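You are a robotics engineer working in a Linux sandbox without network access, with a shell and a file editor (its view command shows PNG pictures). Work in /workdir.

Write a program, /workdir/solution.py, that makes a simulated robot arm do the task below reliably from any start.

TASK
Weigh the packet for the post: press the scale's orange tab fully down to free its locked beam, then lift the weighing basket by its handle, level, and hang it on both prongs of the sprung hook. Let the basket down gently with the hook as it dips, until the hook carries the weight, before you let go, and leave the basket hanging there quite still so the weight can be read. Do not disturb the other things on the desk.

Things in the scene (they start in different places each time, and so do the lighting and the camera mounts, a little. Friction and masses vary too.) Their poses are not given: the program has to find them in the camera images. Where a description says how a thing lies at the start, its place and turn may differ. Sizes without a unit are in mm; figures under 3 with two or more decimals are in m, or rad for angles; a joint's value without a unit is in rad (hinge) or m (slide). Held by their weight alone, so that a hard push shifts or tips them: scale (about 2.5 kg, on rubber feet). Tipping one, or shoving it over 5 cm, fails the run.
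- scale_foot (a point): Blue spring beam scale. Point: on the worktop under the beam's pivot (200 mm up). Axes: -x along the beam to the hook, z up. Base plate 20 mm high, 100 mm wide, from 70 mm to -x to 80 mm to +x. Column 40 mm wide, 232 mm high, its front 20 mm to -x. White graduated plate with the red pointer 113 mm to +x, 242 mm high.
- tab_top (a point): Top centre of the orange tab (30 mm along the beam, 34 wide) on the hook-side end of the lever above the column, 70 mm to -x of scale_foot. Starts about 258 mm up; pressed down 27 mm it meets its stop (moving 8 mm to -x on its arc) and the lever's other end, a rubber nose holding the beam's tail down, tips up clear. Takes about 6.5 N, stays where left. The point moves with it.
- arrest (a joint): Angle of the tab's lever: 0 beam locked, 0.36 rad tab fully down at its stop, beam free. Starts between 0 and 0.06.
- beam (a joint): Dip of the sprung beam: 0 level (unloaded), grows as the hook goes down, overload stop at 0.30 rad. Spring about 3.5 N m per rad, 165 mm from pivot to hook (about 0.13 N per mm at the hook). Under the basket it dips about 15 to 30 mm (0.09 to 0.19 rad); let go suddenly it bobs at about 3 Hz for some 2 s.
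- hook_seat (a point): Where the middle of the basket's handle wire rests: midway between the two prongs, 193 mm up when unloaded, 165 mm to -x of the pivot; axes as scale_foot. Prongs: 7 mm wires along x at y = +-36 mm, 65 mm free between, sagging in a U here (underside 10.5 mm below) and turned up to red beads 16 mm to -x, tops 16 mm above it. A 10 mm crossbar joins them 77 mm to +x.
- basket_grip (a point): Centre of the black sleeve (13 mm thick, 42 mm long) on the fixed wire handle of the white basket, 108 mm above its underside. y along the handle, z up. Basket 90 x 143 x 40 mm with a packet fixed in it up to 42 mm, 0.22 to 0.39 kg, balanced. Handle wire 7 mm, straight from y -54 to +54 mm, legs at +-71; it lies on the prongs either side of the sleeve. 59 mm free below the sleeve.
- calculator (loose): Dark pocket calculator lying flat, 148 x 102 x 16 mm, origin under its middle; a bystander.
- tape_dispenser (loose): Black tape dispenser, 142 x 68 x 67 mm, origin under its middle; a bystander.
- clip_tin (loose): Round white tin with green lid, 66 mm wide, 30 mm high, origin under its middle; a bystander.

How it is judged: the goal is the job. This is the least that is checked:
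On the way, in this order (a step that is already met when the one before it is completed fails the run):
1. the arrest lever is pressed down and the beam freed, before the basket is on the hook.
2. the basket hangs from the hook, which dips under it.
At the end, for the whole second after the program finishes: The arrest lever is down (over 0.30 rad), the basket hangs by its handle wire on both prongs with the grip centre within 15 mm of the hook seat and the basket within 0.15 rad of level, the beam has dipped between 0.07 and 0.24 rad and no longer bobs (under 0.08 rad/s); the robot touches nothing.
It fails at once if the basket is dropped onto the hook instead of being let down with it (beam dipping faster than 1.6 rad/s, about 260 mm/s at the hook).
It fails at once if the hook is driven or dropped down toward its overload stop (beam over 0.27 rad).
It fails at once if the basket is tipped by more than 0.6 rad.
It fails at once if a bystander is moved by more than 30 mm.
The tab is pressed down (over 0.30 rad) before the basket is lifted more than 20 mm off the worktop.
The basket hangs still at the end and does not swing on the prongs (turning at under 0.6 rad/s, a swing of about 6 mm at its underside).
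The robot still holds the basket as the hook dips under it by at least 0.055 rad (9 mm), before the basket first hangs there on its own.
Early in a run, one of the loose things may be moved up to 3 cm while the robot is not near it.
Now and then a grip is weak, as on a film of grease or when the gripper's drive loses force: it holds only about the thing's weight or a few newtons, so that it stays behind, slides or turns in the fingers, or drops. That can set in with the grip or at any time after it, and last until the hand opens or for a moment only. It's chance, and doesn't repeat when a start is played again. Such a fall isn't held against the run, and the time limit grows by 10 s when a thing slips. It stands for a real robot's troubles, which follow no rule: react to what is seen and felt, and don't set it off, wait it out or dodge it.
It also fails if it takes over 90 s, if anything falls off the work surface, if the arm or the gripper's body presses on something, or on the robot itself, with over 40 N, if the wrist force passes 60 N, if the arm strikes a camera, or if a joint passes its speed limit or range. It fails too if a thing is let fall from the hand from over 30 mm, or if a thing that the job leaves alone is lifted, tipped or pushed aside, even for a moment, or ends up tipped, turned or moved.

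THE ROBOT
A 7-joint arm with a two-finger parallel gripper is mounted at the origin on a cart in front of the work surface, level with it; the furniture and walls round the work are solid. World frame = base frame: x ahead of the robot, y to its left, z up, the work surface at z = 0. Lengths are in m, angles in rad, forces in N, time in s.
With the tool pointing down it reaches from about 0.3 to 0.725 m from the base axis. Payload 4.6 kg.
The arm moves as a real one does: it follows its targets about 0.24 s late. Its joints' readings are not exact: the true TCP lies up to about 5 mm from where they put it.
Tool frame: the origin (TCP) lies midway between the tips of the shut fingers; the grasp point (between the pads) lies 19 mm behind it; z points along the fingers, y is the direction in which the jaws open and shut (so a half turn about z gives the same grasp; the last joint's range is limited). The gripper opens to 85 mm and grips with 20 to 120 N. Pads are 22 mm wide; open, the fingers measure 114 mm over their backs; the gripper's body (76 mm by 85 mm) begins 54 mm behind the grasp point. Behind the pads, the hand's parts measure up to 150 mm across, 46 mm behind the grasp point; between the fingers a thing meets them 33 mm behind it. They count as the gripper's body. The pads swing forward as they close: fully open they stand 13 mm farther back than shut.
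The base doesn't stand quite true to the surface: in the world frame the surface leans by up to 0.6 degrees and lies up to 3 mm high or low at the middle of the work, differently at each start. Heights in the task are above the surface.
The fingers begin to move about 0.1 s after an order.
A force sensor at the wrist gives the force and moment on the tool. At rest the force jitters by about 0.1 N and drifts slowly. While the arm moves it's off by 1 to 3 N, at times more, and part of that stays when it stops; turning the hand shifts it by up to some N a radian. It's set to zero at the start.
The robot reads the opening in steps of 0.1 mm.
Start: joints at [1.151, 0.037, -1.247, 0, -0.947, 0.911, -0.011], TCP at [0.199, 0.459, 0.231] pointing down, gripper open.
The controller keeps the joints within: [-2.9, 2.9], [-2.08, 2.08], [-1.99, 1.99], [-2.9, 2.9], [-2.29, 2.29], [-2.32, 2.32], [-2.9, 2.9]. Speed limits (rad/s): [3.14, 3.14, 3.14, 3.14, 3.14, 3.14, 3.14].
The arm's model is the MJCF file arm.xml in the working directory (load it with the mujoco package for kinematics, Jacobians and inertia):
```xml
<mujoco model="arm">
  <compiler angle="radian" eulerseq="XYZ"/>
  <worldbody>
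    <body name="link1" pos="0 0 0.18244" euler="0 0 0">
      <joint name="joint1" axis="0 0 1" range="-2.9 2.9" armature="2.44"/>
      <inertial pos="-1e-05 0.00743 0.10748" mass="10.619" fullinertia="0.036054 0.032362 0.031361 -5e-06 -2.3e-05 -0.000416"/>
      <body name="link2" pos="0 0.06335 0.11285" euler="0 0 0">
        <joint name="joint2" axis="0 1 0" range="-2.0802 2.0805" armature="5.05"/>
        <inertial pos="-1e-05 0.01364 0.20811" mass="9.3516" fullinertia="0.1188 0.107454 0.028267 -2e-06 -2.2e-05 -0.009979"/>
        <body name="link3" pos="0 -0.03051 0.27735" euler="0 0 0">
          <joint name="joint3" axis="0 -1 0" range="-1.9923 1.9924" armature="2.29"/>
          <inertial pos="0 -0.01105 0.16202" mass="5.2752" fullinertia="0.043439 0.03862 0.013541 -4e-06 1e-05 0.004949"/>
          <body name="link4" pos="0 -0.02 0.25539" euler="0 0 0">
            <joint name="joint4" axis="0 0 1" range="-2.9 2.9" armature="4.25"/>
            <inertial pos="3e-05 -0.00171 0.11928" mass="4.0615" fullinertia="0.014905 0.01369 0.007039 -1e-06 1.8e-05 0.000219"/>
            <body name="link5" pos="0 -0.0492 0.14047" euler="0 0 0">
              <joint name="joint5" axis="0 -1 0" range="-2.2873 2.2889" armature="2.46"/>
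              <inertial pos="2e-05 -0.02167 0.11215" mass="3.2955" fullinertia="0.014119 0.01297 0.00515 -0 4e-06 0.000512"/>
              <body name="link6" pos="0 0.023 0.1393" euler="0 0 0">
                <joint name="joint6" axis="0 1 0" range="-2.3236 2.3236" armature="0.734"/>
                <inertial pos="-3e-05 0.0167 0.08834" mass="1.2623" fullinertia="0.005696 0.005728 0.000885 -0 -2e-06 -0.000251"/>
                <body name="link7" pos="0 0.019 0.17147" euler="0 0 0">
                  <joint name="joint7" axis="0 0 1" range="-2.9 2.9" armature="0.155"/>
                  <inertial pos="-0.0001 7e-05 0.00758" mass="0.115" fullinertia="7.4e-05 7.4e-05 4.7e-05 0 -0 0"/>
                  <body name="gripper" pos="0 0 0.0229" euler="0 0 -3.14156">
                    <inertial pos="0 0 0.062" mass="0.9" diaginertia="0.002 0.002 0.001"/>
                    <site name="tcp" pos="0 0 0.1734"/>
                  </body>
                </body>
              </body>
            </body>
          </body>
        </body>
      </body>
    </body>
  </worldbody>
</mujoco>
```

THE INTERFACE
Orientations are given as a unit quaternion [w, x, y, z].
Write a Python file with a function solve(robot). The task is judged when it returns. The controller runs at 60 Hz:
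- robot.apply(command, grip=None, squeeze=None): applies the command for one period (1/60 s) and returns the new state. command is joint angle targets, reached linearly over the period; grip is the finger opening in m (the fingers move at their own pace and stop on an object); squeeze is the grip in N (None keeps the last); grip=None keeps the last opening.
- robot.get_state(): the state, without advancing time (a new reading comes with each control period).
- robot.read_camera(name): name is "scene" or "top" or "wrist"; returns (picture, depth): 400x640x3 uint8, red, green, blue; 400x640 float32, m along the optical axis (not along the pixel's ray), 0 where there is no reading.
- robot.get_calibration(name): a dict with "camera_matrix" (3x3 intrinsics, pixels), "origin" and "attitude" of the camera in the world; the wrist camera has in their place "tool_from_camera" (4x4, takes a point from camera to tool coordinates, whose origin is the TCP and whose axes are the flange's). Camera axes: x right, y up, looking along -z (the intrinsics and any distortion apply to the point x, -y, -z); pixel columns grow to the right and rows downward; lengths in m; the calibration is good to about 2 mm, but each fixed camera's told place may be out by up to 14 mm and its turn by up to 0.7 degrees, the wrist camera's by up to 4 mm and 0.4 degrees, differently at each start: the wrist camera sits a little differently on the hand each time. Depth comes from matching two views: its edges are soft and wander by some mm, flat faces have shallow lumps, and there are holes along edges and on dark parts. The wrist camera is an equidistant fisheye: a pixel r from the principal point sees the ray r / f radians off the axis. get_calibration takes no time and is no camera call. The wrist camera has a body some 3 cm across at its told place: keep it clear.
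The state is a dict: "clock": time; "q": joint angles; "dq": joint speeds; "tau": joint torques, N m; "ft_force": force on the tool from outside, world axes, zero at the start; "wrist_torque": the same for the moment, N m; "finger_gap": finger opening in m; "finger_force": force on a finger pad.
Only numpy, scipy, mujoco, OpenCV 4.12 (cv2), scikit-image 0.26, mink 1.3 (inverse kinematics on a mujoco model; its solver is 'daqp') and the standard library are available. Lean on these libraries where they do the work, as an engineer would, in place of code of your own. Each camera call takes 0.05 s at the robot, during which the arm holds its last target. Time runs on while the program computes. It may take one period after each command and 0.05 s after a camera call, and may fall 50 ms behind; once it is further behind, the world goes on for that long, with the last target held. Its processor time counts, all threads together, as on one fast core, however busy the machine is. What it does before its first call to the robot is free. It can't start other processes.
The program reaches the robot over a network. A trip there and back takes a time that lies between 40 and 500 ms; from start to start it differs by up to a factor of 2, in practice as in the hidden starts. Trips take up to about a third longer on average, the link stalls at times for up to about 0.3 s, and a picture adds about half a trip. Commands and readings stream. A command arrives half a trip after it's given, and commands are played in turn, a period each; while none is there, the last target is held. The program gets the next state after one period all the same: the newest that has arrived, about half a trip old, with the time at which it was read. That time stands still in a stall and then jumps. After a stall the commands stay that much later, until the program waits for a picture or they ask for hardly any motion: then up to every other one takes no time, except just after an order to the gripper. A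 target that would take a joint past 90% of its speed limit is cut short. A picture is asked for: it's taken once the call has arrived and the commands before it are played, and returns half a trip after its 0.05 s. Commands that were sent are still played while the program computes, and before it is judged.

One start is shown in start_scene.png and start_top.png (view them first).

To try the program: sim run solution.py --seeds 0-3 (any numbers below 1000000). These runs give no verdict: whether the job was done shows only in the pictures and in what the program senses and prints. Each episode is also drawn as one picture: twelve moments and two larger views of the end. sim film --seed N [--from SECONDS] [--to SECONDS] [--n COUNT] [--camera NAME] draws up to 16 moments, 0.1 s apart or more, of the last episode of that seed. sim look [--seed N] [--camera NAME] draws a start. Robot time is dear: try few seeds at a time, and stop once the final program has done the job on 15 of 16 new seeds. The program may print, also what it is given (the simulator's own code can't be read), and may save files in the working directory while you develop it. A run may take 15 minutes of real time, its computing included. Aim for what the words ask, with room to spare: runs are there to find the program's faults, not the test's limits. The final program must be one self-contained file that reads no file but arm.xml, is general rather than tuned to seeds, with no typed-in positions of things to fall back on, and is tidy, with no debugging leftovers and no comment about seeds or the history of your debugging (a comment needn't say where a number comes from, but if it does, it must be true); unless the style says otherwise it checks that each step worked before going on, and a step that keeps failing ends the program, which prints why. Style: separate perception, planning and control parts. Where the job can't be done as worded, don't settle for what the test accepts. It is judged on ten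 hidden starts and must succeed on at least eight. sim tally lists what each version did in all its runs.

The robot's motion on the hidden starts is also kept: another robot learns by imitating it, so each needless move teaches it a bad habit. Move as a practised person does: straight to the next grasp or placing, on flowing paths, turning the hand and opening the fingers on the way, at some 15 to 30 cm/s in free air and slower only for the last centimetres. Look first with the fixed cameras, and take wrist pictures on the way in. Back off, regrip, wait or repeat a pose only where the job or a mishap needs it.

View /workdir/start_scene.png

View /workdir/start_top.png

```bash
cd /workdir; ls -la; sim --help; sim run --help; sim look --help; sim film --help; nproc; python -V
```

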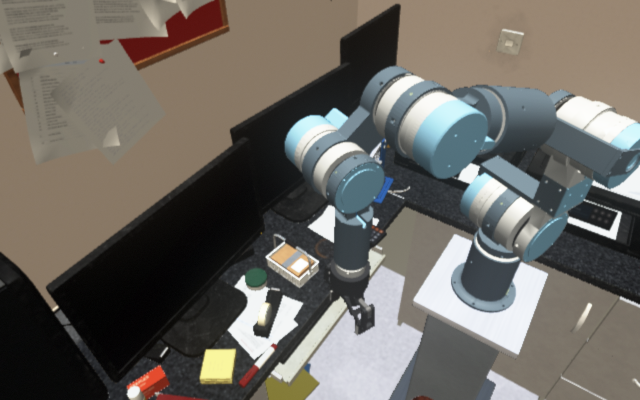

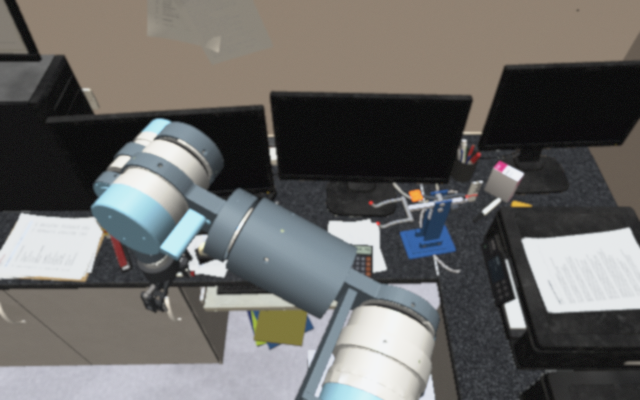

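```text
total 644
drwxr-xr-x  3 agent agent   4096 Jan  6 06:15 .
drwxr-xr-x 23 root  root    4096 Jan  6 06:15 ..
-rw-r--r--  1 agent agent   2422 Jan  1  1970 arm.xml
drwxr-xr-x  2 agent agent   4096 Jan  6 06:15 pics
-rw-r--r--  1 agent agent 318198 Jan  1  1970 start_scene.png
-rw-r--r--  1 agent agent 323225 Jan  1  1970 start_top.png
usage: sim [-h] {run,look,film,tally} ...

positional arguments:
  {run,look,film,tally}

options:
  -h, --help            show this help message and exit
usage: sim run [-h] [--seeds SEEDS] [--film] program

positional arguments:
  program

options:
  -h, --help     show this help message and exit
  --seeds SEEDS
  --film
usage: sim look [-h] [--seed SEED] [--camera CAMERA]

options:
  -h, --help       show this help message and exit
  --seed SEED
  --camera CAMERA
usage: sim film [-h] [--seed SEED] [--from START] [--to STOP] [--n N]
                [--camera CAMERA]

options:
  -h, --help       show this help message and exit
  --seed SEED
  --from START
  --to STOP
  --n N
  --camera CAMERA
4
Python 3.13.15
```

```bash
cd /workdir; ls pics; for s in 1 2 3; do sim look --seed $s; done; sim look --seed 1 --camera wrist; ls pics; sim tally
```

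```text
picture: /workdir/pics/look_1.png
picture: /workdir/pics/look_2.png
picture: /workdir/pics/look_3.png
picture: /workdir/pics/look_4.png
look_1.png
look_2.png
look_3.png
look_4.png
no runs yet
```

View /workdir/pics/look_1.png

View /workdir/pics/look_2.png

View /workdir/pics/look_3.png

View /workdir/pics/look_4.png

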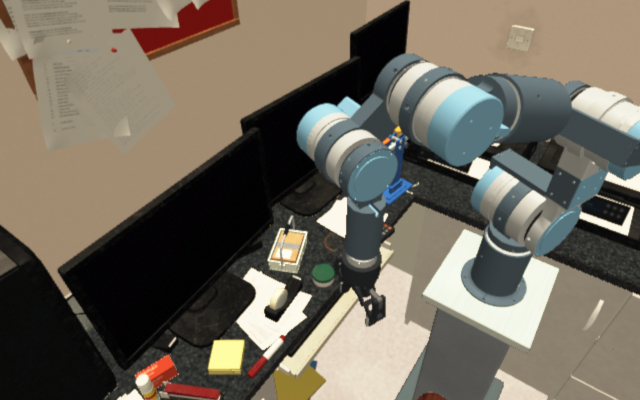

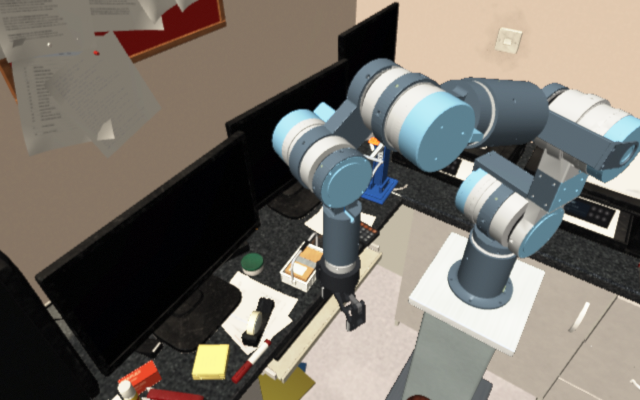

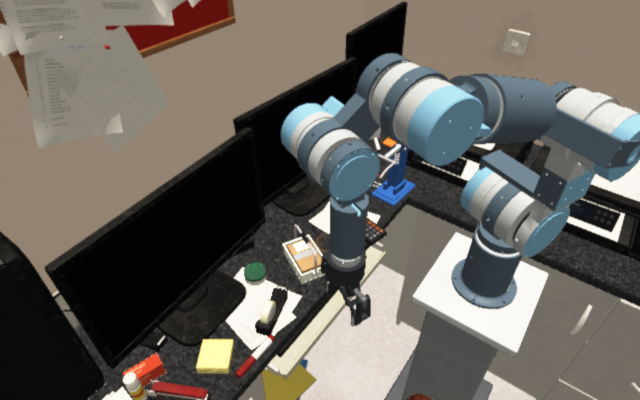

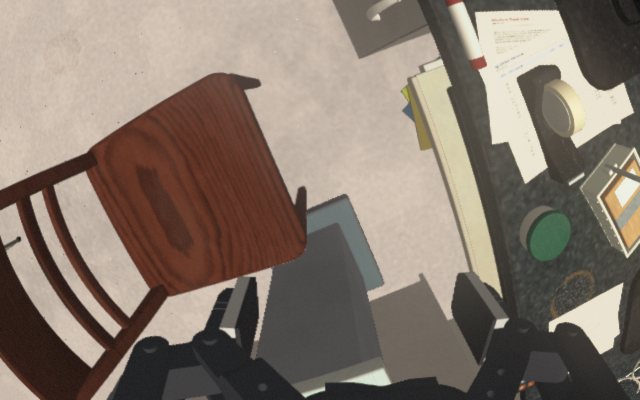

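```bash
cd /workdir; mkdir -p dev data; cat > dev/grab.py <<'E'
import pickle, time, glob
import numpy as np
def solve(robot):
    d={'state':robot.get_state()}
    for n in ('scene','top','wrist'):
        c=robot.get_calibration(n); t=robot.get_state()['clock']
        d[n]=(c,)+tuple(robot.read_camera(n))
        print(n,c,t,robot.get_state()['clock'])
    print(d['state'])
    k=len(glob.glob('/workdir/data/start_*.pkl'))
    pickle.dump(d,open('/workdir/data/start_%d_%d.pkl'%(k,time.time()*1000%100000),'wb'))
E
sim run dev/grab.py --seeds 0-5; ls data pics
```

```text
seed 0: ran (1.99 s)
  peaks (forces smoothed over 0.04 s; joint_speed as a share of its limit): {'wrist_N': 0.03, 'joint_speed': 0.0}
  printed:
    scene {'camera_matrix': array([[431.30134655,   0.        , 327.31595738],
           [  0.        , 431.30134655, 195.11580866],
           [  0.        ,   0.        ,   1.        ]]), 'origin': array([-0.07680087,  0.90171858,  1.01207823]), 'attitude': array([-0.2473546 , -0.12444794,  0.39583102,  0.87558336])} 0.0 0.175
    top {'camera_matrix': array([[461.88097821,   0.        , 321.85323179],
           [  0.        , 461.88097821, 206.84610447],
           [  0.        ,   0.        ,   1.        ]]), 'origin': array([-0.28001838,  0.12924387,  1.22547489]), 'attitude': array([-0.66127264, -0.2198491 ,  0.22458458,  0.68113628])} 0.175 0.4
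    wrist {'camera_matrix': array([[363.56596428,   0.        , 316.82822029],
           [  0.        , 363.56596428, 201.69356889],
           [  0.        ,   0.        ,   1.        ]]), 'tool_from_camera': array([[-1.66656170e-04,  9.46289950e-01,  3.23319196e-01,
             8.20322920e-02],
           [ 9.99999480e-01, -1.67490295e-04,  1.00566397e-03,
            -1.96763054e-02],
           [ 1.00580253e-03,  3.23319196e-01, -9.46289430e-01,
            -1.43116180e-01],
           [ 0.00000000e+00,  0.00000000e+00,  0.00000000e+00,
             1.00000000e+00]])} 0.4 0.625
    {'clock': 0.0, 'q': array([ 1.15069935e+00,  3.71804417e-02, -1.24720921e+00,  5.99981798e-05,
           -9.47187922e-01,  9.10693831e-01, -1.12977919e-02]), 'dq': array([-0.00091086, -0.00038321, -0.00079688,  0.00014073,  0.00095349,
            0.00162315,  0.00014717]), 'tau': array([-1.61354451e-01, -5.04623785e+01,  4.82552541e+01, -2.47644605e+00,
            7.07114373e+00,  2.05786918e-02,  6.68952729e-02]), 'ft_force': array([0., 0., 0.]), 'wrist_torque': array([-0.00147392, -0.00095338, -0.002217  ]), 'finger_force': 0.0, 'finger_gap': 0.08536}
seed 1: ran (2.02 s)
  peaks (forces smoothed over 0.04 s; joint_speed as a share of its limit): {'wrist_N': 0.04, 'joint_speed': 0.0}
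  printed:
    scene {'camera_matrix': array([[431.30134655,   0.        , 327.31595738],
           [  0.        , 431.30134655, 195.11580866],
           [  0.        ,   0.        ,   1.        ]]), 'origin': array([-0.04904989,  0.92860898,  1.00374198]), 'attitude': array([-0.27328937, -0.1251495 ,  0.39715855,  0.86713068])} 0.0 0.1667
    top {'camera_matrix': array([[461.88097821,   0.        , 321.85323179],
           [  0.        , 461.88097821, 206.84610447],
           [  0.        ,   0.        ,   1.        ]]), 'origin': array([-0.28029154,  0.12905798,  1.21792401]), 'attitude': array([-0.65305839, -0.21304269,  0.21236169,  0.69500364])} 0.1667 0.4
    wrist {'camera_matrix': array([[363.56596428,   0.        , 316.82822029],
           [  0.        , 363.56596428, 201.69356889],
           [  0.        ,   0.        ,   1.        ]]), 'tool_from_camera': array([[-1.66656170e-04,  9.46289950e-01,  3.23319196e-01,
             8.20319632e-02],
           [ 9.99999480e-01, -1.67490295e-04,  1.00566397e-03,
            -1.96747948e-02],
           [ 1.00580253e-03,  3.23319196e-01, -9.46289430e-01,
            -1.43114021e-01],
           [ 0.00000000e+00,  0.00000000e+00,  0.00000000e+00,
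             1.00000000e+00]])} 0.4 0.65
    {'clock': 0.0, 'q': array([ 1.15070329e+00,  3.71353361e-02, -1.24721078e+00,  5.92886783e-05,
           -9.47190093e-01,  9.10699031e-01, -1.13006560e-02]), 'dq': array([-0.00086365, -0.00108418,  0.00098443,  0.0005927 ,  0.00050852,
            0.00083964,  0.00047311]), 'tau': array([-4.68224171e-01, -5.50008928e+01,  4.82414772e+01, -3.00200277e+00,
            7.22863969e+00,  1.88168975e-02,  6.57706088e-02]), 'ft_force': array([0., 0., 0.]), 'wrist_torque': array([ 0.00218776, -0.0050055 ,  0.00148093]), 'finger_force': 0.0, 'finger_gap': 0.08536}
seed 2: ran (2.16 s)
  peaks (forces smoothed over 0.04 s; joint_speed as a share of its limit): {'wrist_N': 0.07, 'joint_speed': 0.0}
  printed:
    scene {'camera_matrix': array([[431.30134655,   0.        , 327.31595738],
           [  0.        , 431.30134655, 195.11580866],
           [  0.        ,   0.        ,   1.        ]]), 'origin': array([-0.08598036,  0.90649479,  1.00949863]), 'attitude': array([-0.26784422, -0.12553337,  0.39407605,  0.87017522])} 0.0 0.25
    top {'camera_matrix': array([[461.88097821,   0.        , 321.85323179],
           [  0.        , 461.88097821, 206.84610447],
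           [  0.        ,   0.        ,   1.        ]]), 'origin': array([-0.29925915,  0.10838084,  1.24756105]), 'attitude': array([-0.65318669, -0.22452578,  0.21584133,  0.69017957])} 0.25 0.5083
    wrist {'camera_matrix': array([[363.56596428,   0.        , 316.82822029],
           [  0.        , 363.56596428, 201.69356889],
           [  0.        ,   0.        ,   1.        ]]), 'tool_from_camera': array([[-1.66656170e-04,  9.46289950e-01,  3.23319196e-01,
             8.20345840e-02],
           [ 9.99999480e-01, -1.67490295e-04,  1.00566397e-03,
            -1.96645356e-02],
           [ 1.00580253e-03,  3.23319196e-01, -9.46289430e-01,
            -1.43115370e-01],
           [ 0.00000000e+00,  0.00000000e+00,  0.00000000e+00,
             1.00000000e+00]])} 0.5083 0.775
    {'clock': 0.0, 'q': array([ 1.15070241e+00,  3.71286123e-02, -1.24721020e+00,  5.97322248e-05,
           -9.47188706e-01,  9.10698610e-01, -1.12996602e-02]), 'dq': array([ 4.43219713e-04, -8.39703782e-04, -8.88108803e-05, -7.31175109e-04,
            1.57654998e-03,  1.26191805e-03, -6.45314500e-05]), 'tau': array([-8.56656804e-02, -5.57508625e+01,  4.81922744e+01, -2.46797303e+00,
            7.07022085e+00,  3.25686502e-02, -1.15874244e-02]), 'ft_force': array([0., 0., 0.]), 'wrist_torque': array([ 0.00055098,  0.0028745 , -0.00156556]), 'finger_force': 0.0, 'finger_gap': 0.08536}
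seed 3: ran (2.07 s)
  peaks (forces smoothed over 0.04 s; joint_speed as a share of its limit): {'wrist_N': 0.04, 'joint_speed': 0.0}
  printed:
    scene {'camera_matrix': array([[431.30134655,   0.        , 327.31595738],
           [  0.        , 431.30134655, 195.11580866],
           [  0.        ,   0.        ,   1.        ]]), 'origin': array([-0.08204916,  0.92406754,  1.00472251]), 'attitude': array([-0.27791465, -0.12524624,  0.40314628,  0.86287305])} 0.0 0.1917
    top {'camera_matrix': array([[461.88097821,   0.        , 321.85323179],
           [  0.        , 461.88097821, 206.84610447],
           [  0.        ,   0.        ,   1.        ]]), 'origin': array([-0.29502864,  0.11355168,  1.23264003]), 'attitude': array([-0.66445157, -0.21850342,  0.22134393,  0.67953457])} 0.1917 0.4333
    wrist {'camera_matrix': array([[363.56596428,   0.        , 316.82822029],
           [  0.        , 363.56596428, 201.69356889],
           [  0.        ,   0.        ,   1.        ]]), 'tool_from_camera': array([[-1.66656170e-04,  9.46289950e-01,  3.23319196e-01,
             8.20325587e-02],
           [ 9.99999480e-01, -1.67490295e-04,  1.00566397e-03,
            -1.96723658e-02],
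           [ 1.00580253e-03,  3.23319196e-01, -9.46289430e-01,
            -1.43114277e-01],
           [ 0.00000000e+00,  0.00000000e+00,  0.00000000e+00,
             1.00000000e+00]])} 0.4333 0.7083
    {'clock': 0.0, 'q': array([ 1.15069727e+00,  3.71820787e-02, -1.24721170e+00,  5.77070963e-05,
           -9.47185421e-01,  9.10696727e-01, -1.12992774e-02]), 'dq': array([ 4.01297220e-05,  4.83859340e-04, -1.04471259e-04, -4.64666457e-04,
           -4.30921595e-04, -7.78296913e-04, -2.56758818e-05]), 'tau': array([  0.50851118, -50.52962906,  48.22603114,  -3.00453639,
             5.2828743 ,   0.07306824,   0.08094193]), 'ft_force': array([0., 0., 0.]), 'wrist_torque': array([-0.00145605, -0.00202417, -0.00309531]), 'finger_force': 0.0, 'finger_gap': 0.08536}
seed 4: ran (2.07 s)
  peaks (forces smoothed over 0.04 s; joint_speed as a share of its limit): {'wrist_N': 0.05, 'joint_speed': 0.0}
  printed:
    scene {'camera_matrix': array([[431.30134655,   0.        , 327.31595738],
           [  0.        , 431.30134655, 195.11580866],
           [  0.        ,   0.        ,   1.        ]]), 'origin': array([-0.06087811,  0.93782461,  1.03315451]), 'attitude': array([-0.27183132, -0.11542614,  0.39916465,  0.8680162 ])} 0.0 0.2
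    top {'camera_matrix': array([[461.88097821,   0.        , 321.85323179],
           [  0.        , 461.88097821, 206.84610447],
           [  0.        ,   0.        ,   1.        ]]), 'origin': array([-0.27972818,  0.12856062,  1.21215669]), 'attitude': array([-0.64643844, -0.21902709,  0.22271305,  0.6960915 ])} 0.2 0.4333
    wrist {'camera_matrix': array([[363.56596428,   0.        , 316.82822029],
           [  0.        , 363.56596428, 201.69356889],
           [  0.        ,   0.        ,   1.        ]]), 'tool_from_camera': array([[-1.66656170e-04,  9.46289950e-01,  3.23319196e-01,
             8.20311737e-02],
           [ 9.99999480e-01, -1.67490295e-04,  1.00566397e-03,
            -1.96778060e-02],
           [ 1.00580253e-03,  3.23319196e-01, -9.46289430e-01,
            -1.43113516e-01],
           [ 0.00000000e+00,  0.00000000e+00,  0.00000000e+00,
             1.00000000e+00]])} 0.4333 0.7083
    {'clock': 0.0, 'q': array([ 1.15070255e+00,  3.71798403e-02, -1.24721048e+00,  6.09919873e-05,
           -9.47190094e-01,  9.10698339e-01, -1.13025256e-02]), 'dq': array([-3.53701368e-04, -2.57879547e-04, -3.57742640e-04,  1.86886903e-04,
            4.70474176e-04, -3.39979216e-04, -6.52689881e-05]), 'tau': array([-3.18352165e-01, -4.99318737e+01,  4.81438184e+01, -2.47687439e+00,
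            7.14998127e+00,  8.89798770e-02, -2.91426210e-02]), 'ft_force': array([0., 0., 0.]), 'wrist_torque': array([ 0.00574929, -0.00412938,  0.00617408]), 'finger_force': 0.0, 'finger_gap': 0.08536}
seed 5: ran (2.15 s)
  peaks (forces smoothed over 0.04 s; joint_speed as a share of its limit): {'wrist_N': 0.04, 'joint_speed': 0.0}
  printed:
    scene {'camera_matrix': array([[431.30134655,   0.        , 327.31595738],
           [  0.        , 431.30134655, 195.11580866],
           [  0.        ,   0.        ,   1.        ]]), 'origin': array([-0.06796264,  0.9317741 ,  1.01039918]), 'attitude': array([-0.26971538, -0.13271338,  0.40744186,  0.86234094])} 0.0 0.1167
    top {'camera_matrix': array([[461.88097821,   0.        , 321.85323179],
           [  0.        , 461.88097821, 206.84610447],
           [  0.        ,   0.        ,   1.        ]]), 'origin': array([-0.31069184,  0.11390706,  1.23787498]), 'attitude': array([-0.65140815, -0.22482632,  0.2237006 ,  0.68925945])} 0.1167 0.5333
    wrist {'camera_matrix': array([[363.56596428,   0.        , 316.82822029],
           [  0.        , 363.56596428, 201.69356889],
           [  0.        ,   0.        ,   1.        ]]), 'tool_from_camera': array([[-1.66656170e-04,  9.46289950e-01,  3.23319196e-01,
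             8.20347782e-02],
           [ 9.99999480e-01, -1.67490295e-04,  1.00566397e-03,
            -1.96651480e-02],
           [ 1.00580253e-03,  3.23319196e-01, -9.46289430e-01,
            -1.43116457e-01],
           [ 0.00000000e+00,  0.00000000e+00,  0.00000000e+00,
             1.00000000e+00]])} 0.5333 0.775
    {'clock': 0.0, 'q': array([ 1.15070188e+00,  3.71809731e-02, -1.24721123e+00,  5.76005330e-05,
           -9.47186850e-01,  9.10694451e-01, -1.13026942e-02]), 'dq': array([-6.63139111e-04, -9.80650675e-04,  4.38985633e-04,  5.78861684e-05,
            3.53131481e-04, -7.76267003e-04, -7.46677933e-04]), 'tau': array([-1.47307666e-01, -5.07111982e+01,  4.82730648e+01, -2.58948031e+00,
            5.22827742e+00,  1.73270911e-02,  9.64818740e-02]), 'ft_force': array([0., 0., 0.]), 'wrist_torque': array([-0.00048588,  0.00130055,  0.00208479]), 'finger_force': 0.0, 'finger_gap': 0.08536}
6 run
data:
start_0_37480.pkl
start_1_37499.pkl
start_2_37562.pkl
start_3_38597.pkl
start_4_45116.pkl
start_5_45218.pkl

pics:
look_1.png
look_2.png
look_3.png
look_4.png
```

```bash
cd /workdir; cat > dev/util.py <<'E'
import pickle,glob,cv2,numpy as np
from scipy.spatial.transform import Rotation as Ro
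def cloud(c,dep):
    K=c['camera_matrix']; v,u=np.mgrid[:400,:640]
    P=np.stack([(u-K[0,2])/K[0,0]*dep,-(v-K[1,2])/K[1,1]*dep,-dep],-1)
    return P@Ro.from_quat(c['attitude'],scalar_first=True).as_matrix().T+c['origin']
def ortho(P,img,ok,x0=0.2,x1=0.9,y0=-0.5,y1=0.7,s=0.002,r=1):
    H=int((x1-x0)/s);W=int((y1-y0)/s); o=np.zeros((H,W,3),np.uint8); h=np.zeros((H,W),np.float32)
    p=P[ok];c=img[ok];i=np.argsort(p[:,2]);p=p[i];c=c[i]
    a=((x1-p[:,0])/s).astype(int);b=((y1-p[:,1])/s).astype(int);m=(a>=0)&(a<H-r)&(b>=0)&(b<W-r)
    for da in range(r+1):
      for db in range(r+1): o[a[m]+da,b[m]+db]=c[m];h[a[m]+da,b[m]+db]=p[m,2]+.02
    return o,cv2.applyColorMap(np.clip(h/0.35*255,0,255).astype(np.uint8),cv2.COLORMAP_TURBO)[...,::-1]
def save(n,im): cv2.imwrite('/workdir/pics/'+n+'.png',np.ascontiguousarray(im[...,::-1]))
E
cat > dev/v1.py <<'E'
from util import *
rows=[];crops=[]
for f in sorted(glob.glob('../data/start_*')):
    d=pickle.load(open(f,'rb'));Ps=[];Is=[];O=[]
    for n in('scene','top'):
        c,im,dep=d[n];P=cloud(c,dep);Ps.append(P);Is.append(im);O.append((dep>0)&(P[...,2]<.33)&(P[...,2]>-.03))
    o,h=ortho(np.concatenate(Ps),np.concatenate(Is),np.concatenate(O));rows.append(np.hstack([o,h]))
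    im,dep=d['top'][1:];a=cv2.resize(im[160:280,340:500],None,fx=3,fy=3,interpolation=cv2.INTER_CUBIC)
    dd=cv2.applyColorMap(np.clip((dep[160:280,340:500]-1.1)/.5*255,0,255).astype(np.uint8),cv2.COLORMAP_TURBO)[...,::-1]
    b=cv2.resize(d['scene'][1][200:320,220:380],None,fx=3,fy=3,interpolation=cv2.INTER_CUBIC)
    dep=d['scene'][2];de=cv2.applyColorMap(np.clip((dep[200:320,220:380]-1.0)/.5*255,0,255).astype(np.uint8),cv2.COLORMAP_TURBO)[...,::-1]
    crops.append(np.hstack([a,cv2.resize(dd,None,fx=3,fy=3,interpolation=0),b,cv2.resize(de,None,fx=3,fy=3,interpolation=0)]))
save('o',np.vstack(rows[:4]));save('c',np.vstack(crops))
E
cd dev; python v1.py
```

View /workdir/pics/o.png

View /workdir/pics/c.png

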